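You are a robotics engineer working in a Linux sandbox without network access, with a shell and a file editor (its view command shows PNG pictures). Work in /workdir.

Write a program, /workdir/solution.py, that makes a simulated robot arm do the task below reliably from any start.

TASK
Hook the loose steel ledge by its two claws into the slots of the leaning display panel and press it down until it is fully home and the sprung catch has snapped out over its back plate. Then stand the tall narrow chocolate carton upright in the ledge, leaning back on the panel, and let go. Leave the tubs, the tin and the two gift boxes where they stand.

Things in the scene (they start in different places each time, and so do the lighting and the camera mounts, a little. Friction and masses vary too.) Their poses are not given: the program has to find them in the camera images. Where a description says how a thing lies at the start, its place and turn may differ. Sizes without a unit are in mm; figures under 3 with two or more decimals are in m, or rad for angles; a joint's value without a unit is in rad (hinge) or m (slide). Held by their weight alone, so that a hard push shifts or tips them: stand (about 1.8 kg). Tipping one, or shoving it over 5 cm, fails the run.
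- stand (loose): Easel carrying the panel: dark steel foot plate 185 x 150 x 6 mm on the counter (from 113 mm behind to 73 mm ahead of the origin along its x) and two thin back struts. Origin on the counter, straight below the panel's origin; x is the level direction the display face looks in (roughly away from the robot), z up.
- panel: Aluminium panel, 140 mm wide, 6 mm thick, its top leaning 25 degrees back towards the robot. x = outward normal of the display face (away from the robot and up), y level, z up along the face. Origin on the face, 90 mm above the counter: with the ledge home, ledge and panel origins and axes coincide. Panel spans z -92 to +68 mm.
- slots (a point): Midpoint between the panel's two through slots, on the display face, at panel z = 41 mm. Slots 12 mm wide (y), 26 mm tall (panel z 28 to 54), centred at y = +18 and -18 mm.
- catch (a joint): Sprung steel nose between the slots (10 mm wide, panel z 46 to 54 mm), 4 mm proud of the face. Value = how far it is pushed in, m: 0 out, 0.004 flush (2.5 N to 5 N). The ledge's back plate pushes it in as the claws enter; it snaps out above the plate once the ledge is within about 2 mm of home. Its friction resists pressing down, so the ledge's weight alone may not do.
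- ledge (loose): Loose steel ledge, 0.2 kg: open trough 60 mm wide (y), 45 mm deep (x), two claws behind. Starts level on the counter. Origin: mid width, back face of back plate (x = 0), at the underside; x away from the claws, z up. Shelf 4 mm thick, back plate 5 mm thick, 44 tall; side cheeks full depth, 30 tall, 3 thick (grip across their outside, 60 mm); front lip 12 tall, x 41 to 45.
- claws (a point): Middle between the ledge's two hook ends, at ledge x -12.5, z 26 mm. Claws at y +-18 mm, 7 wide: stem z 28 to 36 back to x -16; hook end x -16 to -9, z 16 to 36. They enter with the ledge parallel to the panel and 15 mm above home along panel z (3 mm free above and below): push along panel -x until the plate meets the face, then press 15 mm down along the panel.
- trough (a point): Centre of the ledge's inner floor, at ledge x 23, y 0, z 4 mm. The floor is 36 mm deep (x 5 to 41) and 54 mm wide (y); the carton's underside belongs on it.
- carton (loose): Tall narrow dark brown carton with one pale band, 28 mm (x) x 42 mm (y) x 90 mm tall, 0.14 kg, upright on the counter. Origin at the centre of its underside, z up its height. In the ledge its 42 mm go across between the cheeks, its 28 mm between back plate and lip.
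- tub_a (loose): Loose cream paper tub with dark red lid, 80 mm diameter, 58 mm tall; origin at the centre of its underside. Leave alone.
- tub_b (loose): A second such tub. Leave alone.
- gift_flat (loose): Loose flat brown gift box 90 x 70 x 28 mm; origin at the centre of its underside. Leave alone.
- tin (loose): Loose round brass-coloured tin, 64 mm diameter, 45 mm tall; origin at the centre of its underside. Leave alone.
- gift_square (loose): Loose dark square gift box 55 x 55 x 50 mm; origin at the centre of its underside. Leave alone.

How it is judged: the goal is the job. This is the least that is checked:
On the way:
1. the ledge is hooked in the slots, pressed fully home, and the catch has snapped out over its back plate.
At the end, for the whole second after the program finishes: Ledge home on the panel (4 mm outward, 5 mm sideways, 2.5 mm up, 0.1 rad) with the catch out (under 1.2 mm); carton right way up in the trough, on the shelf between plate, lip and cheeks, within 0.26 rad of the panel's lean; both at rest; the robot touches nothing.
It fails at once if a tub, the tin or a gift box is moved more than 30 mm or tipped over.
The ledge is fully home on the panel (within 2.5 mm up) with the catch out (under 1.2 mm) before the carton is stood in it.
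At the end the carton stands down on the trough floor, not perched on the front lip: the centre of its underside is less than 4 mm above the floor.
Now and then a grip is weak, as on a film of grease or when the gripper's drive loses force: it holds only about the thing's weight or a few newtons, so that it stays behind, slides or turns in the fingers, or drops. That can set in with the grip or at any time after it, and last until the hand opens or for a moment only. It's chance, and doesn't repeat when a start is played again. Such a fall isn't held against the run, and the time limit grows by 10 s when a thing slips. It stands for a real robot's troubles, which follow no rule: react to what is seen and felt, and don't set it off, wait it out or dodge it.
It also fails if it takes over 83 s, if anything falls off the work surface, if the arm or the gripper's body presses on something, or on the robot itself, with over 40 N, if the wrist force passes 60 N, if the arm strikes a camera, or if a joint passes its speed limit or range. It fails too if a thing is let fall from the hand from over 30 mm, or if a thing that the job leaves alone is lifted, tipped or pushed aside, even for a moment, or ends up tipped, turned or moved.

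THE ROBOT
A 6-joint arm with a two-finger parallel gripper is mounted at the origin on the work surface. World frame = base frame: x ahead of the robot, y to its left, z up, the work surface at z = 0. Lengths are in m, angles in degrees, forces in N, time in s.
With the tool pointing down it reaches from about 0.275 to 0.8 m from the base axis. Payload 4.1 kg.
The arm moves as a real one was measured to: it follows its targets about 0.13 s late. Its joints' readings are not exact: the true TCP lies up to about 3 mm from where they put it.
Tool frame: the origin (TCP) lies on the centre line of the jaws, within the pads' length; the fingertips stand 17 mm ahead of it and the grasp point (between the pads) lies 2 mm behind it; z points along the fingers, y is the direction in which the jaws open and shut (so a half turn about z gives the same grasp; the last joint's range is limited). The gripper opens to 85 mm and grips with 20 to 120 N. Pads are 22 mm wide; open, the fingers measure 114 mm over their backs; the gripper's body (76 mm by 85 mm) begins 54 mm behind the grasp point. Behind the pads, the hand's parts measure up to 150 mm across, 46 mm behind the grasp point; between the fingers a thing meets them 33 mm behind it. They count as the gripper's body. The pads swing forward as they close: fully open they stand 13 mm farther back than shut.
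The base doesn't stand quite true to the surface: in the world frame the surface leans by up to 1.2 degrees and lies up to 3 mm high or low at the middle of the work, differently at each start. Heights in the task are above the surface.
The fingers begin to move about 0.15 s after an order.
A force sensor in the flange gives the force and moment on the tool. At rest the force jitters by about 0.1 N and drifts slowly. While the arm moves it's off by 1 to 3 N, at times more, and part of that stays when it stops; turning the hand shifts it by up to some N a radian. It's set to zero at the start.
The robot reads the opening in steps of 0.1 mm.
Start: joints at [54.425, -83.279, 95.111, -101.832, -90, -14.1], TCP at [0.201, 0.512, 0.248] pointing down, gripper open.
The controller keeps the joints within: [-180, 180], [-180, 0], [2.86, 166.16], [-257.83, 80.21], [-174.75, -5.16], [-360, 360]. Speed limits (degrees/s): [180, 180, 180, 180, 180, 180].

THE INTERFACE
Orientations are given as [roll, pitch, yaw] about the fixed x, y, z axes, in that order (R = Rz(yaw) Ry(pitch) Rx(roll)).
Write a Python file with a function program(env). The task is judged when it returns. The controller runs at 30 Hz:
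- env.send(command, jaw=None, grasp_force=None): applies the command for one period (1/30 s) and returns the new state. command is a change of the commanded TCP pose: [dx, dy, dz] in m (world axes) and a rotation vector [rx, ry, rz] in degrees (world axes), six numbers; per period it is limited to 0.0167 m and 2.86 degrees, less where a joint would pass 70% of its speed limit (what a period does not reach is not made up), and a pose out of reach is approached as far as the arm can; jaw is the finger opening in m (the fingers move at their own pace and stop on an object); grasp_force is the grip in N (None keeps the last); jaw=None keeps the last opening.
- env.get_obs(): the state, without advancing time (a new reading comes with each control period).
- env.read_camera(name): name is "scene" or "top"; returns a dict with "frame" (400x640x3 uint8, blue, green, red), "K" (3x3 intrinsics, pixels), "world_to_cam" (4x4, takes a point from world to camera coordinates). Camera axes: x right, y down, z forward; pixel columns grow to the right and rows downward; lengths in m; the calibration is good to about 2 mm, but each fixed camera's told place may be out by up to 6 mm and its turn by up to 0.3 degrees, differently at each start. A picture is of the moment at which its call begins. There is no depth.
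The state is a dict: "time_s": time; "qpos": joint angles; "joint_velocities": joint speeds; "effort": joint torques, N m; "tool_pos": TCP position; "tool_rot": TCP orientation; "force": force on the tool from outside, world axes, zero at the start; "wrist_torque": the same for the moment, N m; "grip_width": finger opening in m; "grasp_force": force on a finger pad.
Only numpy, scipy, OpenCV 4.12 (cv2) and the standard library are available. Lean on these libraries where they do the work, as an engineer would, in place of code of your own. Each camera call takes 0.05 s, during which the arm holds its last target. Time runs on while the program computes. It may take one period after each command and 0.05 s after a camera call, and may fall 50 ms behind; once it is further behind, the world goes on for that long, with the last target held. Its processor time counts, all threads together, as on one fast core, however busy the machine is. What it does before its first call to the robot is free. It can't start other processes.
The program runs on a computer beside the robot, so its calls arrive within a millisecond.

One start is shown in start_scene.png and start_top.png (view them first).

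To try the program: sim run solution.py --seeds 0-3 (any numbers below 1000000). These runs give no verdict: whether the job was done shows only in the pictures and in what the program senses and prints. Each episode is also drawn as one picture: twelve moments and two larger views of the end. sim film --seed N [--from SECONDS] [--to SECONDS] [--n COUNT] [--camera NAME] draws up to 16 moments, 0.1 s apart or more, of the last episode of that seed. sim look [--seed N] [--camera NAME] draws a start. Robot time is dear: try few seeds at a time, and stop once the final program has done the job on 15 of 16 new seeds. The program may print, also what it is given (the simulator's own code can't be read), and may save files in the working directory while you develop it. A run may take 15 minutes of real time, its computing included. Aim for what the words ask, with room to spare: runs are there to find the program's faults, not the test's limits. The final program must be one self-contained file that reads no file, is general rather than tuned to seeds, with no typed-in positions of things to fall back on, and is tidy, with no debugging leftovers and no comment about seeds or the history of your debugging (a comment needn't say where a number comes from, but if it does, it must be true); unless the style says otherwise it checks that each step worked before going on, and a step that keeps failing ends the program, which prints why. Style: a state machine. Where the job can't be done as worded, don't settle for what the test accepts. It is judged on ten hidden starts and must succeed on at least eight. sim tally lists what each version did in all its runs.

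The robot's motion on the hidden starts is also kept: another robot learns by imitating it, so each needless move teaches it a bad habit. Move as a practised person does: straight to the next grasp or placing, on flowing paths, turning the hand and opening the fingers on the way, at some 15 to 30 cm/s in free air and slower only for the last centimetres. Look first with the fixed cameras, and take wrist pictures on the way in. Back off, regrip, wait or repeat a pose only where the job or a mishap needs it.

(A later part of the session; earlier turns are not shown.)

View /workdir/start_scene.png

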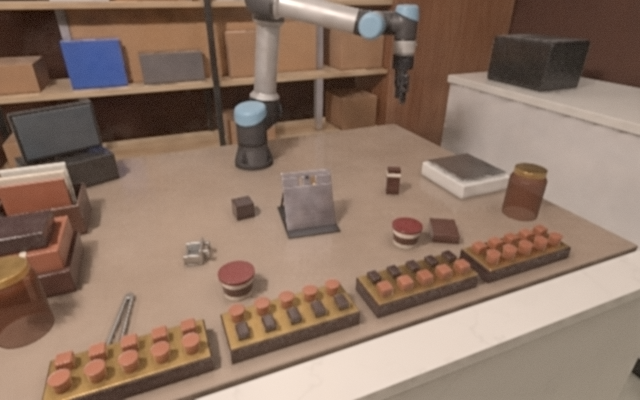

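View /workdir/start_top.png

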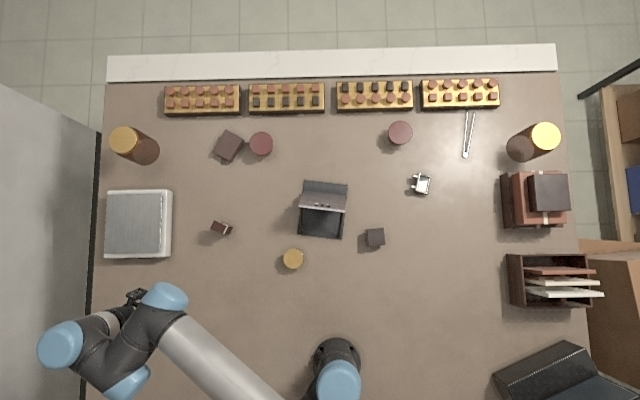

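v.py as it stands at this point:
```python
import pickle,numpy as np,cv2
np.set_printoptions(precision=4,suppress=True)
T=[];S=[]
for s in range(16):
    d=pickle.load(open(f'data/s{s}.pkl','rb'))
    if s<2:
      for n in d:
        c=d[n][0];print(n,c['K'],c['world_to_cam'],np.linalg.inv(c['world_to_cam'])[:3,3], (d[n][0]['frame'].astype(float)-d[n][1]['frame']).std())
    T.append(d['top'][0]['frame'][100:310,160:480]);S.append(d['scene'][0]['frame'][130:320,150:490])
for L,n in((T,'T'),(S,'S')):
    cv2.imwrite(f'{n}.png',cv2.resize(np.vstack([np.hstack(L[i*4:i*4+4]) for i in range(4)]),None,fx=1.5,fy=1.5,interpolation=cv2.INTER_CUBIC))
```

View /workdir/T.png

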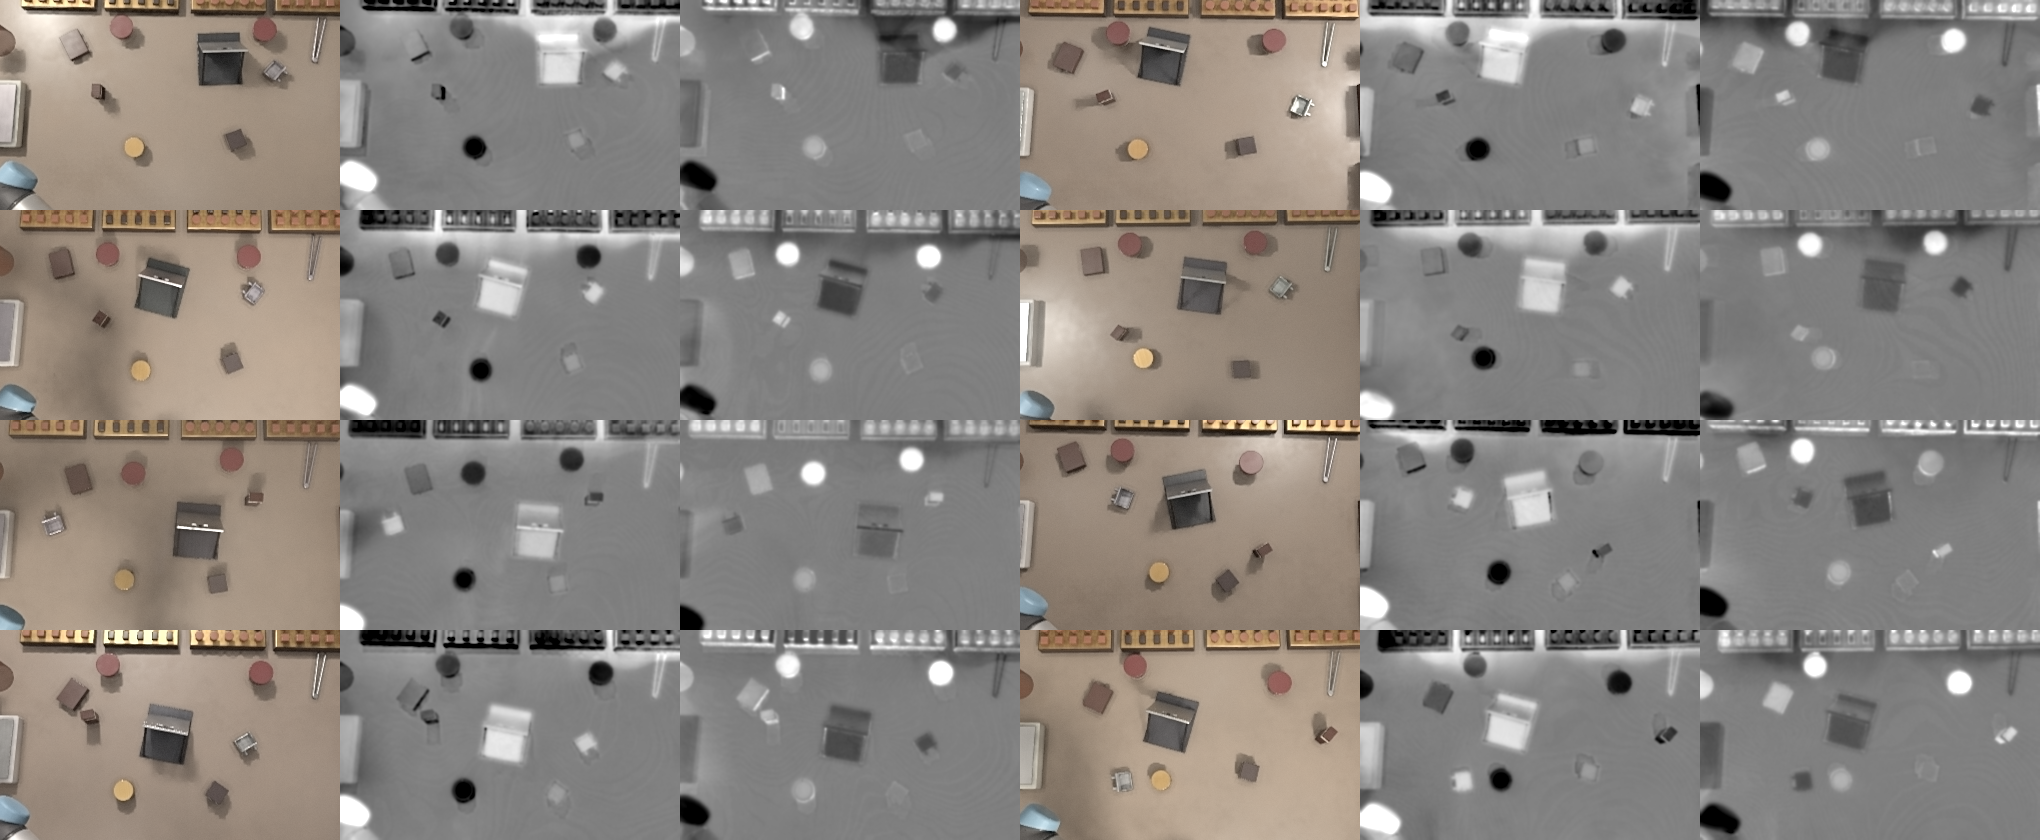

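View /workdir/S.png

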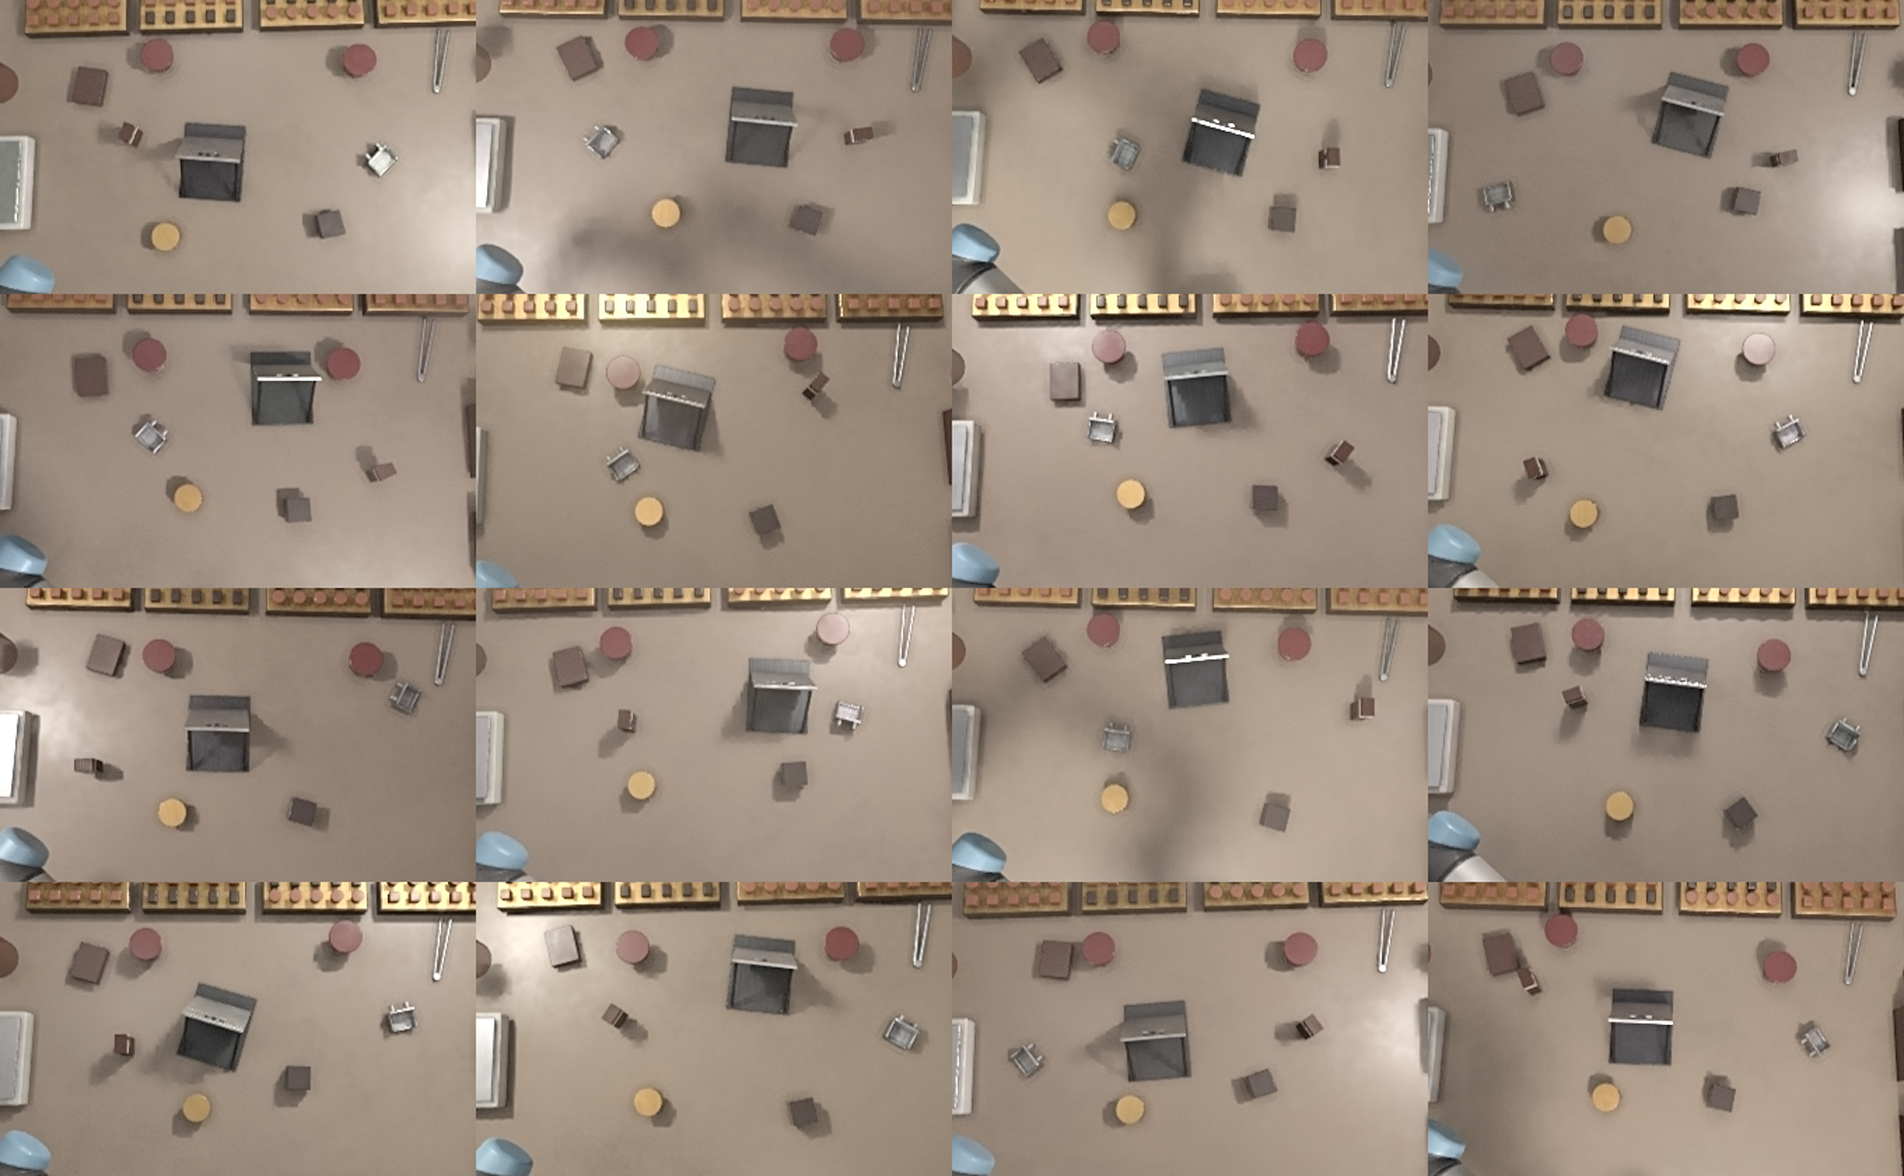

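```bash
cd /workdir; cat > p0_head.py <<'E'
"""Hook the steel ledge into the display panel, then stand the carton in it.

Things are found by fitting rendered box models to the two fixed cameras. The last
millimetres of each fit-up are made by feel. `Job` is the state machine.
"""
from collections import namedtuple

import cv2
import numpy as np
from numpy.lib.stride_tricks import sliding_window_view
from scipy import ndimage
from scipy.interpolate import BSpline
from scipy.spatial.transform import Rotation, Slerp

cv2.setNumThreads(1)

MM = 1e-3
X, Y, Z = np.eye(3)


# ---------------------------------------------------------------- poses

def pose(position=(0, 0, 0), rotation=None):
    """4x4 pose from a position and a rotation matrix."""
    result = np.eye(4)
    result[:3, 3] = position
    if rotation is not None:
        result[:3, :3] = rotation
    return result


def turn(axis, degrees):
    return Rotation.from_rotvec(np.asarray(axis, float) * degrees, degrees=True).as_matrix()


def shift(x=0.0, y=0.0, z=0.0):
    """Pure translation, given in mm."""
    return pose(np.array([x, y, z]) * MM)


def moved(frame, offset):
    """`frame` displaced by a world vector."""
    return pose(frame[:3, 3] + offset, frame[:3, :3])


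def apply(frame, points):
    return np.asarray(points) @ frame[:3, :3].T + frame[:3, 3]


def rotation_between(a, b):
    """World rotation vector, in degrees, that takes pose a's turn to pose b's."""
    return Rotation.from_matrix(b[:3, :3] @ a[:3, :3].T).as_rotvec(degrees=True)


inv = np.linalg.inv


# ---------------------------------------------------------------- shapes

Box = namedtuple("Box", "part frame low high corners")


def box(part, x, y, z, frame=np.eye(4)):
    """Box spanning the given ranges (mm) of `frame`. Boxes of one part share their colours."""
    low, high = np.sort([x, y, z]).T * MM
    corners = np.array(np.meshgrid(x, y, z)).reshape(3, -1).T * MM
    return Box(part, frame, low, high, apply(frame, corners))


class Shape:
    def __init__(self, boxes):
        self.boxes = boxes
        self.parts = sorted({b.part for b in boxes})
        self.corners = np.vstack([b.corners for b in boxes])
        self.centre = (self.corners.min(0) + self.corners.max(0)) / 2


LEAN = 25.0
STAND_TO_PANEL = pose((0, 0, 90 * MM), turn(Y, -LEAN))
STAND_TO_STRUT = pose((-107 * MM, 0, 6 * MM), turn(Y, 38))
SIDES = (-1, 1)

STAND = Shape(
    [box("foot", (-113, 73), (-75, 75), (0, 6)),
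     box("panel", (-6, 0), (-70, 70), (-92, 28), STAND_TO_PANEL),
     box("panel", (-6, 0), (-70, 70), (54, 68), STAND_TO_PANEL),
     box("panel", (-6, 0), (-12, 12), (28, 54), STAND_TO_PANEL),
     box("catch", (0, 4), (-5, 5), (46, 54), STAND_TO_PANEL)]
    + [box("panel", (-6, 0), (24 * s, 70 * s), (28, 54), STAND_TO_PANEL) for s in SIDES]
    + [box(f"slot{s}", (-6, -5.9), (12 * s, 24 * s), (28, 54), STAND_TO_PANEL) for s in SIDES]
    + [box("seam", (0, 0.1), (-70, 70), (z - 1, z + 1), STAND_TO_PANEL) for z in (28, 54, 67)]
    + [box("strut", (-3, 3), (59 * s, 65 * s), (0, 135), STAND_TO_STRUT) for s in SIDES])

LEDGE = Shape(
    [box("shelf", (5, 41), (-27, 27), (0, 4)),
     box("plate", (0, 5), (-30, 30), (0, 44)),
     box("lip", (41, 45), (-27, 27), (0, 12))]
    + [box("cheek", (5, 45), (27 * s, 30 * s), (0, 30)) for s in SIDES]
    + [box("claw", (-9, 0), (14.5 * s, 21.5 * s), (28, 36)) for s in SIDES]
    + [box("claw", (-16, -9), (14.5 * s, 21.5 * s), (16, 36)) for s in SIDES])

CARTON = Shape(
    [box("card", (-14, 14), (-21, 21), (0, 90)),
     box("band", (-14.3, 14.3), (-21.3, 21.3), (62, 76))])

E
cat > p1_vision.py <<'E'
# ---------------------------------------------------------------- vision

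BLUR = {"scene": 0.9, "top": 0.45}   # softness of each camera's picture, px
CAMERA_SLACK = 1.3                   # standard error of a camera's told pose, px
SURFACE_SLACK = 3.5 * MM             # standard error of the counter's height
CHROMA_GAIN = 2.5


class View:
    """One camera picture with its calibration."""

    def __init__(self, name, shot):
        self.name = name
        self.frame = shot["frame"]
        self.matrix = np.asarray(shot["K"]) @ np.asarray(shot["world_to_cam"])[:3]
        self.to_ray = inv(self.matrix[:, :3])
        self.eye = -self.to_ray @ self.matrix[:, 3]
        rows, cols = np.indices(self.frame.shape[:2])[:, ::4, ::4]
        over_counter = in_reach(self.on_level(np.stack([cols, rows], -1), 0.0))
        self.counter_colour = np.median(self.frame[::4, ::4][over_counter], axis=0)
        # One channel along the counter's colour and two across it, which shadows leave alone.
        basis = np.linalg.svd(self.counter_colour[None])[2] * [[1], [CHROMA_GAIN], [CHROMA_GAIN]]
        self.image = cv2.transform(self.frame.astype(np.float32), basis)

    def project(self, points):
        pixels = np.asarray(points) @ self.matrix[:, :3].T + self.matrix[:, 3]
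        return pixels[..., :2] / pixels[..., 2:]

    def flow(self, point):
        """Pixels moved per metre along each world axis (2x3)."""
        return (self.project(point + np.eye(3) * MM) - self.project(point)).T / MM

    def on_level(self, pixels, height):
        """World points at `height` seen in the given pixels."""
        rays = np.asarray(pixels) @ self.to_ray[:, :2].T + self.to_ray[:, 2]
        return self.eye + rays * (height - self.eye[2]) / rays[..., 2:]


def in_reach(points):
    radius = np.hypot(points[..., 0], points[..., 1])
    return (radius > 0.24) & (radius < 0.82) & (points[..., 0] > 0.15) & (abs(points[..., 1]) < 0.52)


def edges_of(image):
    """High-pass filter: keeps outlines, drops smooth shading."""
    return image - cv2.GaussianBlur(image, (13, 13), 2.2).reshape(image.shape)


class Window:
    """A rectangle of a view in which shapes are drawn by casting rays."""

    def __init__(self, view, points, margin=4, rays=3):
        self.view, self.rays = view, rays
        pixels = view.project(points)
        self.corner = np.floor(pixels.min(0)).astype(int) - margin
        self.size = np.ceil(pixels.max(0)).astype(int) + margin + 1 - self.corner
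        v, u = np.indices(self.size[::-1] * rays, dtype=np.float32)
        self.cell = (v // rays * self.size[0] + u // rays).astype(np.intp)
        # A sheared grid of rays resolves upright and level edges more finely.
        self.u = (u + (v % rays + 0.5) / rays) / rays - 0.5
        self.v = (v + (u % rays + 0.5) / rays) / rays - 0.5

    def observed(self, border=0):
        size = tuple(int(n) for n in self.size + 2 * border)
        offset = np.c_[np.eye(2), border - self.corner]
        return edges_of(cv2.warpAffine(self.view.image, offset, size, borderMode=cv2.BORDER_REPLICATE))

    def labels(self, bodies, slack=(0, 0)):
        """Face seen by each ray (0 for none), and the number of the first face of each body."""
        origin = self.corner - np.asarray(slack)
        to_ray = self.view.to_ray @ np.c_[np.eye(3, 2), [*origin, 1]]
        depth = np.full(self.u.shape, np.inf, np.float32)
        labels = np.zeros(self.u.shape, np.intp)
        first = [1]
        for shape, place in bodies:
            pixels = (self.view.project(apply(place, shape.corners)) - origin + 0.5).reshape(-1, 8, 2)
            starts = np.maximum(pixels.min(1) * self.rays - 1, 0).astype(int)
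            stops = np.maximum(pixels.max(1) * self.rays + 2, 0).astype(int)
            for item, start, stop in zip(shape.boxes, starts, stops):
                area = np.s_[start[1]:stop[1], start[0]:stop[0]]
                frame = place @ item.frame
                eye = frame[:3, :3].T @ (self.view.eye - frame[:3, 3])
                m = (frame[:3, :3].T @ to_ray).astype(np.float32)[..., None, None]
                direction = m[:, 0] * self.u[area] + m[:, 1] * self.v[area] + m[:, 2]
                walls = (np.array([item.low, item.high]) - eye).astype(np.float32)
                with np.errstate(divide="ignore"):
                    a, b = walls[..., None, None] / direction
                near = np.minimum(a, b)
                entry = near.max(0)
                hit = (entry < np.maximum(a, b).min(0)) & (entry < depth[area])
                face = first[-1] + 3 * shape.parts.index(item.part)
                np.copyto(depth[area], entry, where=hit)
                np.copyto(labels[area], face + (near[1] == entry) + 2 * (near[2] > near[:2].max(0)), where=hit)
            first.append(first[-1] + 3 * len(shape.parts))
        return labels, first

    def layers(self, labels, faces):
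        """Filtered share of each pixel that each face covers (rows x columns x faces)."""
        width, height = self.size
        counts = np.bincount((self.cell * faces + labels).ravel(), minlength=width * height * faces)
        return self.soften(counts.reshape(height, width, faces)[..., 1:].astype(np.float32) / self.rays ** 2)

    def paint(self, labels, colours):
        """Filtered picture of the faces in the given colours."""
        fine = np.vstack([np.zeros(3), colours]).astype(np.float32).take(labels, axis=0)
        return self.soften(cv2.resize(fine, tuple(self.size), interpolation=cv2.INTER_AREA))

    def soften(self, image):
        return edges_of(cv2.GaussianBlur(image, (7, 7), BLUR[self.view.name]))


RIDGE = 0.03


def match_shifts(window, bodies, picture):
    """Share of the picture's edges that the bodies explain, at each whole-pixel shift."""
    labels, first = window.labels(bodies)
    layers = window.layers(labels, first[-1]).reshape(-1, first[-1] - 1)
    moments = (layers.T @ picture).reshape(layers.shape[1], -1)
    colours = np.linalg.solve(layers.T @ layers + 10 * RIDGE * np.eye(layers.shape[1]), moments)
    return (colours * moments).sum(0).reshape(-1, 3).sum(1)


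def search(views, shape, near, turns, reach=5):
    """Best position for each of the `turns`, with its score, for a shape centred about `near`."""
    places = [pose(near - r @ shape.centre, r) for r in turns]
    for place in places:
        place[2, 3] -= apply(place, shape.corners)[:, 2].min()
    outline = np.vstack([apply(p, shape.corners) for p in places])
    steps = np.mgrid[-reach:reach + 1, -reach:reach + 1].reshape(2, -1).T * 3 * MM
    scores = np.zeros((len(places), len(steps)))
    for view in views:
        window = Window(view, outline, margin=2, rays=2)
        border = reach + 2
        shifted = sliding_window_view(window.observed(border), window.size[::-1], axis=(0, 1))
        picture = np.ascontiguousarray(shifted.reshape(-1, window.size.prod()).T)
        samples = (steps @ view.flow(near)[:, :2].T + border).T[::-1]
        for score, place in zip(scores, places):
            gain = match_shifts(window, [(shape, place)], picture).reshape(shifted.shape[:2])
            if view.name == "scene":
                gain = ndimage.maximum_filter(gain, (7, 5))
            score += ndimage.map_coordinates(np.sqrt(gain), samples, order=1, mode="nearest")
    return [(s.max(), moved(p, [*steps[s.argmax()], 0])) for s, p in zip(scores, places)]


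Fit = namedtuple("Fit", "place slack quality")


def refine(views, shape, place, spread, axes=(Z,), others=(), slack=None, rounds=6, rays=3):
    """Fit a shape's pose to the views by robust Gauss-Newton steps, with free face colours.

    `spread` (3x3) holds the standard errors of the given position, as columns, and `axes` are the
    world axes about which the shape may turn. `others` are bodies that stay put. Each view may be
    off by a few pixels: this slack is estimated too, unless it is given.
    """
    start = apply(place, shape.centre)
    windows = [Window(v, apply(place, shape.corners), margin=6, rays=rays) for v in views]
    pictures = [w.observed().reshape(-1, 3) for w in windows]
    weights = [np.ones(len(p), np.float32) for p in pictures]
    offsets = np.zeros((len(views), 2)) if slack is None else np.array(slack, float)
    own = 3 + len(axes)
    prior = np.zeros((own + offsets.size,) * 2)
    prior[:3, :3] = inv(spread @ spread.T)
    prior[3:own, 3:own] = np.eye(len(axes)) / 10 ** 2
    prior[own:, own:] = np.eye(offsets.size) / (CAMERA_SLACK if slack is None else 1e-3) ** 2
    nudge = np.degrees(1.2 * MM / np.linalg.norm(shape.corners - shape.centre, axis=1).max())

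    def turned(rotation_vector):
        rotation = turn(rotation_vector, 1) @ place[:3, :3]
        return pose(apply(place, shape.centre) - rotation @ shape.centre, rotation)

    for _ in range(rounds):
        centre = apply(place, shape.centre)
        drift = offsets.ravel() if slack is None else np.zeros(offsets.size)
        normal, gradient = prior.copy(), -prior @ np.r_[centre - start, np.zeros(len(axes)), drift]
        quality = []
        for i, (window, picture, weight) in enumerate(zip(windows, pictures, weights)):
            labels, first = window.labels([(shape, place), *others], offsets[i])
            layers = window.layers(labels, first[-1]).reshape(len(picture), -1)
            weighted = layers.T * weight
            colours = np.linalg.solve(weighted @ layers + RIDGE * np.eye(len(weighted)), weighted @ picture)
            drawn = layers @ colours
            misfit = picture - drawn
            error = (misfit ** 2).sum(1)
            close = abs(layers[:, :first[1] - 1]).sum(1) > 0.1
            if close.sum() < 10:
                quality.append(0.0)
                continue
            noise = np.median(error[close]) + 10
            weight[:] = 1 / (1 + error / (4 * noise))
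            quality.append(1 - error[close].sum() / (picture[close] ** 2).sum())

            def change(other_place):
                other_labels, _ = window.labels([(shape, other_place), *others], offsets[i])
                return window.paint(other_labels, colours).ravel() - drawn.ravel()

            flow = window.view.flow(centre)
            if others:
                slides = [change(moved(place, step)) / 0.4 for step in 0.4 * np.linalg.pinv(flow).T]
            else:
                image = drawn.reshape(*window.size[::-1], 3)
                slides = [-cv2.Sobel(image, -1, *d, ksize=1, scale=0.65).ravel() for d in ((1, 0), (0, 1))]
            spins = [change(turned(axis * nudge)) / nudge for axis in axes]
            chain = np.zeros((2 + len(axes), len(prior)))
            chain[:2, :3] = flow
            chain[:2, own + 2 * i:own + 2 * i + 2] = np.eye(2)
            chain[2:, 3:own] = np.eye(len(axes))
            jacobian = np.array(slides + spins)
            trusted = jacobian * np.repeat(weight, 3) / (3 * noise)
            normal += chain.T @ (trusted @ jacobian.T) @ chain
            gradient += chain.T @ (trusted @ misfit.ravel())
        step = np.linalg.solve(normal, gradient)
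        place = moved(turned(step[3:own] @ np.reshape(axes, (-1, 3))), step[:3])
        offsets += step[own:].reshape(-1, 2)
        if abs(step[:3]).max() < 0.15 * MM and abs(step[3:own]).max(initial=0) < 0.15 * nudge:
            break
    return Fit(place, offsets, np.array(quality))


ON_COUNTER = np.diag([20 * MM, 20 * MM, SURFACE_SLACK])


def spots(view, cue, size, height, count, skip=()):
    """World points under the strongest blobs of a cue picture, about `size` pixels in radius."""
    response = cv2.GaussianBlur(cue, (0, 0), size / 1.5) - cv2.blur(cue, (int(4 * size) | 1,) * 2)
    rows, cols = np.nonzero((response == cv2.dilate(response, np.ones((9, 9)))) & (response > 0.005))
    points = view.on_level(np.c_[cols, rows], height)
    usable = in_reach(points)
    for shape, place in skip:
        hull = cv2.convexHull(view.project(apply(place, shape.corners)).astype(np.float32))
        usable &= [cv2.pointPolygonTest(hull, (int(c), int(r)), True) < -3 for c, r in zip(cols, rows)]
    order = np.argsort(-response[rows, cols][usable])[:count]
    return points[usable][order], response[rows, cols][usable][order]


def cues(view):
    """Pictures of how grey, how red and how dark each pixel is next to the counter."""
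    blue, green, red = cv2.split(cv2.log(view.frame.astype(np.float32) + 8) - np.log(view.counter_colour + 8).astype(np.float32))
    return np.clip((blue + green) / 2 - red, 0, 0.2), np.clip(red - green, 0, 0.2), np.clip(-green, 0, 0.8)


def yaws(start, stop, step, rest=np.eye(3)):
    return [turn(Z, a) @ rest for a in np.arange(start, stop, step)]

E
cat > t1.py <<'E'
import os
os.environ['OPENBLAS_NUM_THREADS']='1'
exec(open('p0_head.py').read()+open('p1_vision.py').read())
import pickle,time,sys
np.set_printoptions(precision=2,suppress=True,linewidth=200)
def load(s):
    d=pickle.load(open(f'data/s{s}.pkl','rb'))
    return [View(n,d[n][0]) for n in ('top','scene')]
def overlay(view,bodies,slack=(0,0),half=24,zoom=6,c=None):
    sh,pl=bodies[0]
    if c is None:c=apply(pl,sh.centre)
    w=Window(view,c[None],margin=half,rays=zoom); 
    lab,_=w.labels(bodies,slack)
    im=cv2.warpAffine(view.frame,np.c_[np.eye(2),-w.corner].astype(float),(2*half+2,2*half+2))
    im=cv2.resize(im,None,fx=zoom,fy=zoom,interpolation=cv2.INTER_CUBIC)
    e=(lab!=np.roll(lab,1,0))|(lab!=np.roll(lab,1,1))
    im[e]=im[e]*0.5+np.array([0,127,0])
    return im
def grid(L,n):
    L=L+[L[0]*0]*(-len(L)%n)
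    return np.vstack([np.hstack(L[i:i+n]) for i in range(0,len(L),n)])
def yaw(p): return np.degrees(np.arctan2(p[1,0],p[0,0]))
if __name__=='__main__':
  out=[]
  for s in range(32):
    t=time.process_time()
    V=load(s);top=V[0]
    g,r,dk=cues(top)
    p,sc=spots(top,g*dk,24,0.02,2)
    t1=time.process_time()
    c=max(search(V[:1],STAND,p[0]+Z*0.05,yaws(-35,36,7),reach=8),key=lambda a:a[0])
    t2=time.process_time()
    f=refine(V,STAND,c[1],ON_COUNTER,rays=2,rounds=10)
    t3=time.process_time()
    print(s,sc*100,c[1][:3,3]*1e3,round(yaw(c[1])),f.place[:3,3]*1e3,round(yaw(f.place),1),f.slack.ravel(),f.quality,np.array([t1-t,t2-t1,t3-t2]))
    for nm,cue,size,h in(('L',g,8,0.02),('C',r*dk,5,0.07)):
        print('    ',nm,*[(a[:2],round(float(b)*100,1)) for a,b in zip(*spots(top,cue,size,h,4,[(STAND,f.place)]))])
    if s<6: out+=[overlay(v,[(STAND,f.place)],o,42,6) for v,o in zip(V,f.slack)]
  cv2.imwrite('T.png',grid(out,4))
E
python3 t1.py
```

View /workdir/T.png

```text
0 [2.65] [534.83  43.39   0.  ] -14 [537.23  44.31   2.02] -14.5 [ 1.14 -0.09  0.96 -0.91] [0.26 0.16] [0.02 0.17 0.09]
     L (array([ 0.49, -0.25]), 5.4) (array([0.23, 0.52]), 4.4) (array([ 0.68, -0.45]), 2.5) (array([ 0.38, -0.16]), 1.9)
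     C (array([ 0.76, -0.25]), 2.9) (array([ 0.76, -0.29]), 2.8) (array([ 0.73, -0.29]), 2.7) (array([ 0.72, -0.25]), 2.6)
1 [3.5] [686.78 -30.27   0.  ] 14 [683.35 -29.64   0.34] 15.7 [-0.24 -0.13 -0.22 -0.11] [0.71 0.32] [0.02 0.12 0.11]
     L (array([ 0.6 , -0.32]), 5.6) (array([0.22, 0.5 ]), 5.3) (array([ 0.67, -0.44]), 2.4) (array([ 0.4 , -0.12]), 1.4)
     C (array([0.51, 0.36]), 4.9) (array([0.72, 0.24]), 2.6) (array([0.71, 0.2 ]), 2.6) (array([0.74, 0.24]), 2.6)
2 [4.55 1.38] [610.83  26.01   0.  ] -14 [609.9   25.76   0.06] -13.7 [-0.16 -0.07 -0.15 -0.01] [0.77 0.61] [0.01 0.12 0.04]
     L (array([ 0.58, -0.27]), 6.0) (array([0.23, 0.5 ]), 5.5) (array([ 0.68, -0.45]), 2.3) (array([0.51, 0.5 ]), 1.2)
     C (array([ 0.7 , -0.25]), 3.6) (array([ 0.74, -0.25]), 3.2) (array([ 0.7 , -0.28]), 3.1) (array([ 0.73, -0.29]), 2.8)
3 [4.17] [ 679.56 -128.95    0.  ] 0 [ 679.2  -124.5    -0.44] 2.8 [0.47 0.28 0.43 0.14] [0.76 0.74] [0.02 0.12 0.1 ]
     L (array([0.23, 0.5 ]), 5.9) (array([ 0.62, -0.31]), 4.6) (array([0.69, 0.39]), 0.9) (array([0.69, 0.23]), 0.5)
     C (array([0.8 , 0.04]), 3.9) (array([0.52, 0.26]), 3.8) (array([0.8 , 0.14]), 3.2) (array([ 0.72, -0.25]), 3.2)
4 [3.07] [634.62  56.78   0.  ] -14 [634.41  58.07   0.06] -14.1 [ 0.15  0.06  0.14 -0.04] [0.78 0.47] [0.01 0.13 0.04]
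     L (array([0.22, 0.5 ]), 5.9) (array([ 0.59, -0.25]), 5.1) (array([ 0.67, -0.45]), 1.9) (array([ 0.36, -0.17]), 1.1)
     C (array([0.5 , 0.26]), 5.1) (array([0.73, 0.23]), 2.9) (array([0.7 , 0.22]), 2.9) (array([0.73, 0.26]), 2.8)
5 [3.83] [652.56  31.76   0.  ] -7 [652.98  29.97  -0.63] -7.1 [-0.5  -0.05 -0.42  0.25] [0.75 0.72] [0.01 0.11 0.05]
     L (array([0.51, 0.28]), 4.7) (array([0.22, 0.5 ]), 4.4) (array([ 0.67, -0.44]), 1.5) (array([ 0.35, -0.17]), 1.0)
     C (array([ 0.39, -0.31]), 3.1) (array([ 0.69, -0.18]), 3.0) (array([ 0.69, -0.21]), 3.0) (array([ 0.66, -0.22]), 2.8)
6 [1.7] [520.95 -81.42   0.  ] -7 [523.33 -79.8    0.45] -4.4 [ 0.27 -0.05  0.22 -0.18] [0.84 0.67] [0.01 0.13 0.09]
     L (array([0.2, 0.5]), 5.5) (array([0.51, 0.4 ]), 4.8) (array([ 0.68, -0.45]), 1.5) (array([ 0.33, -0.15]), 0.9)
     C (array([ 0.61, -0.27]), 2.9) (array([0.66, 0.12]), 2.8) (array([0.66, 0.15]), 2.8) (array([0.7 , 0.15]), 2.6)
7 [3.92] [486.96  50.26   0.  ] -7 [484.16  52.08   0.62] -6.9 [ 0.31  0.04  0.28 -0.3 ] [0.14 0.12] [0.01 0.13 0.06]
     L (array([0.24, 0.51]), 5.9) (array([ 0.49, -0.21]), 5.5) (array([ 0.58, -0.  ]), 3.9) (array([0.59, 0.08]), 3.6)
     C (array([0.8 , 0.04]), 4.0) (array([ 0.8 , -0.05]), 3.8) (array([ 0.8 , -0.15]), 3.6) (array([0.8 , 0.14]), 3.6)
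8 [3.48] [600.86  47.63   0.  ] 7 [601.51  48.88  -2.04] 9.5 [0.19 0.54 0.34 0.77] [0.85 0.48] [0.02 0.12 0.09]
     L (array([0.52, 0.3 ]), 6.4) (array([0.21, 0.48]), 5.5) (array([ 0.68, -0.45]), 2.5) (array([ 0.35, -0.16]), 1.6)
     C (array([ 0.41, -0.3 ]), 5.1) (array([0.7 , 0.28]), 3.3) (array([ 0.73, -0.28]), 3.3) (array([0.67, 0.28]), 3.2)
9 [3.31 1.31] [563.19  80.76   0.  ] 7 [562.43  82.38   0.96] 9.2 [-0.4  -0.35 -0.43 -0.35] [0.62 0.76] [0.01 0.12 0.09]
     L (array([0.51, 0.39]), 5.9) (array([0.22, 0.49]), 4.3) (array([ 0.68, -0.45]), 2.3) (array([ 0.35, -0.15]), 0.8)
     C (array([ 0.41, -0.39]), 5.7) (array([ 0.41, -0.35]), 4.2) (array([0.72, 0.25]), 3.2) (array([ 0.76, -0.25]), 3.0)
10 [2.61] [638.1   -0.53   0.  ] -14 [639.01   3.93  -0.31] -12.5 [0.78 0.39 0.73 0.07] [0.83 0.74] [0.01 0.12 0.09]
     L (array([ 0.56, -0.3 ]), 5.8) (array([0.2, 0.5]), 5.0) (array([ 0.68, -0.45]), 2.6) (array([ 0.36, -0.19]), 1.1)
     C (array([ 0.72, -0.25]), 3.0) (array([ 0.72, -0.21]), 2.8) (array([ 0.69, -0.25]), 2.7) (array([ 0.68, -0.21]), 2.5)
11 [2.7] [578.14  99.4    0.  ] -14 [577.95  95.74  -2.08] -15.3 [-0.52  0.29 -0.36  0.86] [0.74 0.66] [0.01 0.12 0.08]
     L (array([0.22, 0.49]), 6.0) (array([0.35, 0.26]), 6.0) (array([ 0.67, -0.45]), 2.0) (array([ 0.38, -0.16]), 0.9)
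     C (array([ 0.48, -0.38]), 3.8) (array([ 0.5 , -0.42]), 3.8) (array([0.78, 0.22]), 3.2) (array([0.72, 0.24]), 3.1)
12 [3.59] [701.54 100.85   0.  ] -14 [703.33 101.55  -2.  ] -11.4 [-0.43  0.35 -0.23  0.74] [0.83 0.62] [0.01 0.12 0.09]
     L (array([0.23, 0.49]), 5.9) (array([ 0.51, -0.36]), 5.1) (array([ 0.67, -0.45]), 2.2) (array([ 0.49, -0.48]), 0.9)
     C (array([0.53, 0.3 ]), 4.1) (array([ 0.7 , -0.23]), 3.2) (array([0.76, 0.24]), 3.0) (array([0.71, 0.24]), 3.0)
13 [2.1  0.76] [633.17 -17.41   0.  ] -7 [632.43 -20.29  -0.09] -7.7 [-0.72 -0.22 -0.64  0.07] [0.72 0.71] [0.01 0.12 0.05]
     L (array([ 0.6 , -0.28]), 5.9) (array([0.21, 0.5 ]), 5.3) (array([ 0.68, -0.45]), 2.3) (array([ 0.33, -0.14]), 0.9)
     C (array([ 0.76, -0.18]), 2.8) (array([ 0.72, -0.18]), 2.6) (array([ 0.76, -0.21]), 2.5) (array([0.76, 0.24]), 2.4)
14 [3.52] [595.82  29.52   0.  ] 14 [598.75  27.41  -0.07] 13.3 [-0.6  -0.27 -0.56  0.05] [0.74 0.78] [0.01 0.1  0.07]
     L (array([0.22, 0.5 ]), 5.8) (array([0.57, 0.24]), 5.7) (array([ 0.78, -0.22]), 2.2) (array([ 0.68, -0.45]), 1.9)
     C (array([ 0.8 , -0.14]), 4.6) (array([ 0.4 , -0.19]), 3.5) (array([0.8 , 0.15]), 3.4) (array([ 0.8 , -0.09]), 3.4)
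15 [1.64] [533.24  50.03   0.  ] -14 [532.66  50.48   0.27] -13.9 [ 0.21  0.04  0.19 -0.12] [0.28 0.12] [0.02 0.11 0.03]
     L (array([0.23, 0.51]), 6.0) (array([0.5 , 0.25]), 4.5) (array([ 0.66, -0.44]), 1.2) (array([ 0.77, -0.27]), 0.8)
     C (array([0.76, 0.19]), 2.1) (array([0.75, 0.23]), 2.1) (array([0.72, 0.19]), 1.7) (array([0.8 , 0.05]), 1.6)
16 [3.01] [453.57  95.68   0.  ] -7 [454.96  97.57  -2.86] -5.4 [0.87 0.9  1.15 1.18] [0.22 0.11] [0.02 0.13 0.07]
     L (array([0.22, 0.49]), 5.9) (array([ 0.48, -0.31]), 5.2) (array([0.55, 0.05]), 3.6) (array([0.56, 0.13]), 3.4)
     C (array([0.56, 0.29]), 3.9) (array([ 0.69, -0.23]), 3.2) (array([0.72, 0.21]), 2.7) (array([0.72, 0.24]), 2.6)
17 [2.39] [569.14 -68.24   0.  ] -7 [569.6  -67.35   0.47] -4.6 [-0.55 -0.31 -0.53 -0.19] [0.77 0.26] [0.01 0.12 0.08]
     L (array([0.51, 0.31]), 4.9) (array([0.2 , 0.51]), 4.4) (array([ 0.67, -0.44]), 1.5) (array([ 0.33, -0.18]), 0.8)
     C (array([ 0.53, -0.3 ]), 3.4) (array([0.75, 0.24]), 2.9) (array([ 0.72, -0.28]), 2.7) (array([ 0.71, -0.25]), 2.6)
18 [3.52] [547.33 -40.54   0.  ] -14 [548.52 -40.74  -1.48] -13.9 [0.05 0.35 0.15 0.58] [0.67 0.71] [0.01 0.11 0.03]
     L (array([0.47, 0.19]), 6.9) (array([0.24, 0.51]), 5.7) (array([ 0.68, -0.45]), 2.4) (array([ 0.32, -0.18]), 0.9)
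     C (array([ 0.47, -0.28]), 3.6) (array([0.73, 0.23]), 3.0) (array([0.73, 0.27]), 2.8) (array([ 0.73, -0.26]), 2.4)
19 [2.34] [626.14 -46.42   0.  ] -14 [625.34 -47.16  -0.9 ] -14.1 [-0.04  0.21  0.01  0.33] [0.73 0.2 ] [0.01 0.11 0.03]
     L (array([0.23, 0.51]), 5.5) (array([0.41, 0.41]), 4.9) (array([ 0.68, -0.44]), 1.7) (array([ 0.4 , -0.18]), 1.7)
     C (array([ 0.49, -0.23]), 2.7) (array([ 0.7 , -0.17]), 2.7) (array([ 0.74, -0.21]), 2.6) (array([ 0.74, -0.17]), 2.3)
20 [2.8] [ 652.93 -105.56    0.  ] 0 [ 652.15 -103.39    1.06] 0.5 [ 0.57 -0.09  0.39 -0.38] [0.86 0.76] [0.01 0.11 0.06]
     L (array([0.51, 0.21]), 5.9) (array([0.22, 0.47]), 5.6) (array([ 0.33, -0.14]), 1.5)
     C (array([ 0.66, -0.22]), 3.0) (array([ 0.69, -0.26]), 3.0) (array([0.68, 0.23]), 2.9) (array([0.71, 0.23]), 2.8)
21 [1.18] [588.38  96.38   0.  ] -14 [587.92  96.42  -0.69] -14.1 [0.   0.18 0.07 0.28] [0.15 0.2 ] [0.01 0.11 0.03]
     L (array([0.21, 0.49]), 5.5) (array([0.47, 0.22]), 4.5) (array([0.67, 0.04]), 3.0) (array([0.7 , 0.12]), 2.6)
     C (array([ 0.63, -0.21]), 3.8) (array([ 0.72, -0.18]), 2.7) (array([ 0.73, -0.22]), 2.4) (array([ 0.75, -0.22]), 2.4)
22 [4.43] [659.08  20.66   0.  ] 7 [660.69  23.77  -1.07] 6.7 [0.79 0.53 0.78 0.31] [0.41 0.72] [0.01 0.12 0.1 ]
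     L (array([0.54, 0.25]), 6.0) (array([0.22, 0.5 ]), 5.7) (array([ 0.68, -0.45]), 3.3) (array([0.77, 0.17]), 1.3)
     C (array([ 0.47, -0.31]), 4.7) (array([ 0.8 , -0.05]), 3.5) (array([0.8 , 0.09]), 3.5) (array([ 0.8, -0.1]), 3.2)
23 [3.64] [693.34  78.25   0.  ] -14 [695.61  80.94   2.21] -13.2 [ 1.15 -0.08  0.84 -0.84] [0.5  0.74] [0.01 0.13 0.09]
     L (array([0.23, 0.48]), 6.0) (array([ 0.52, -0.28]), 4.9) (array([ 0.77, -0.21]), 1.3) (array([ 0.77, -0.14]), 1.1)
     C (array([0.42, 0.33]), 4.7) (array([0.8 , 0.04]), 3.6) (array([0.8 , 0.14]), 3.5) (array([ 0.8 , -0.04]), 3.1)
24 [2.39] [481.54  92.7    0.  ] 0 [481.    92.54  -0.86] 0.3 [-0.    0.19  0.05  0.38] [0.27 0.02] [0.01 0.11 0.03]
     L (array([0.22, 0.51]), 5.2) (array([ 0.61, -0.35]), 4.8) (array([0.58, 0.06]), 3.8) (array([0.58, 0.14]), 3.3)
     C (array([0.42, 0.36]), 4.0) (array([ 0.71, -0.23]), 3.4) (array([ 0.67, -0.23]), 3.0) (array([ 0.7 , -0.27]), 2.9)
25 [1.87] [ 560.01 -141.33    0.  ] -7 [ 559.85 -144.48   -0.53] -4.6 [-0.37  0.04 -0.32  0.19] [0.07 0.11] [0.01 0.11 0.09]
     L (array([0.21, 0.49]), 5.7) (array([ 0.53, -0.31]), 4.1) (array([ 0.65, -0.1 ]), 3.2) (array([ 0.65, -0.19]), 2.9)
     C (array([0.72, 0.26]), 2.4) (array([0.73, 0.24]), 2.4) (array([0.68, 0.23]), 2.2) (array([0.51, 0.23]), 2.0)
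26 [2.54] [681.69  23.3    0.  ] 7 [683.29  23.25  -0.68] 7.1 [0.32 0.29 0.32 0.22] [0.81 0.27] [0.01 0.11 0.06]
     L (array([0.48, 0.21]), 5.8) (array([0.2 , 0.48]), 5.7) (array([ 0.67, -0.45]), 2.1) (array([ 0.3 , -0.18]), 0.9)
     C (array([ 0.56, -0.38]), 2.9) (array([0.72, 0.22]), 2.7) (array([ 0.73, -0.2 ]), 2.7) (array([ 0.73, -0.23]), 2.6)
27 [4.12 0.52] [585.81  16.25   0.  ] -7 [586.01  18.1   -1.55] -5.5 [0.11 0.43 0.21 0.6 ] [0.25 0.24] [0.01 0.11 0.08]
     L (array([ 0.5, -0.4]), 7.2) (array([0.25, 0.49]), 5.7) (array([0.67, 0.05]), 3.3) (array([ 0.67, -0.03]), 3.2)
     C (array([0.81, 0.04]), 3.6) (array([ 0.81, -0.04]), 3.6) (array([ 0.81, -0.1 ]), 3.2) (array([0.81, 0.1 ]), 3.0)
28 [3.48] [497.72 106.71   0.  ] -14 [497.64 106.88  -0.08] -13.9 [0.05 0.04 0.06 0.03] [0.21 0.17] [0.01 0.11 0.01]
     L (array([0.22, 0.5 ]), 5.8) (array([ 0.55, -0.35]), 4.8) (array([0.58, 0.04]), 3.7) (array([0.6 , 0.11]), 3.3)
     C (array([0.48, 0.31]), 4.8) (array([ 0.81, -0.13]), 3.0) (array([ 0.81, -0.09]), 3.0) (array([0.8 , 0.11]), 2.9)
29 [2.99] [662.25 -72.76   0.  ] -7 [665.29 -74.9   -1.32] -7.4 [-0.37  0.18 -0.23  0.48] [0.78 0.65] [0.01 0.11 0.07]
     L (array([ 0.49, -0.4 ]), 7.1) (array([0.21, 0.49]), 5.8) (array([0.69, 0.32]), 1.0) (array([0.78, 0.19]), 0.5)
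     C (array([0.53, 0.25]), 3.4) (array([ 0.72, -0.27]), 3.2) (array([ 0.72, -0.24]), 3.2) (array([ 0.68, -0.24]), 3.1)
30 [2.04] [512.65  98.41   0.  ] 0 [512.78  98.61  -0.05] 3.2 [-0.56 -0.21 -0.56  0.08] [0.81 0.2 ] [0.01 0.14 0.09]
     L (array([0.23, 0.49]), 5.8) (array([0.45, 0.41]), 4.4) (array([ 0.67, -0.45]), 1.9) (array([ 0.38, -0.14]), 1.4)
     C (array([ 0.5 , -0.23]), 4.9) (array([0.73, 0.22]), 2.8) (array([ 0.66, -0.22]), 2.7) (array([0.68, 0.22]), 2.5)
31 [2.9] [556.48  65.98   0.  ] 0 [553.86  63.5    1.97] -0.3 [-0.97 -0.88 -1.11 -0.7 ] [0.69 0.67] [0.01 0.11 0.08]
     L (array([0.25, 0.49]), 5.8) (array([ 0.51, -0.36]), 3.9) (array([ 0.69, -0.45]), 1.4) (array([ 0.37, -0.13]), 0.9)
     C (array([0.64, 0.34]), 4.6) (array([0.74, 0.28]), 3.4) (array([0.74, 0.25]), 3.0) (array([ 0.67, -0.28]), 3.0)
```

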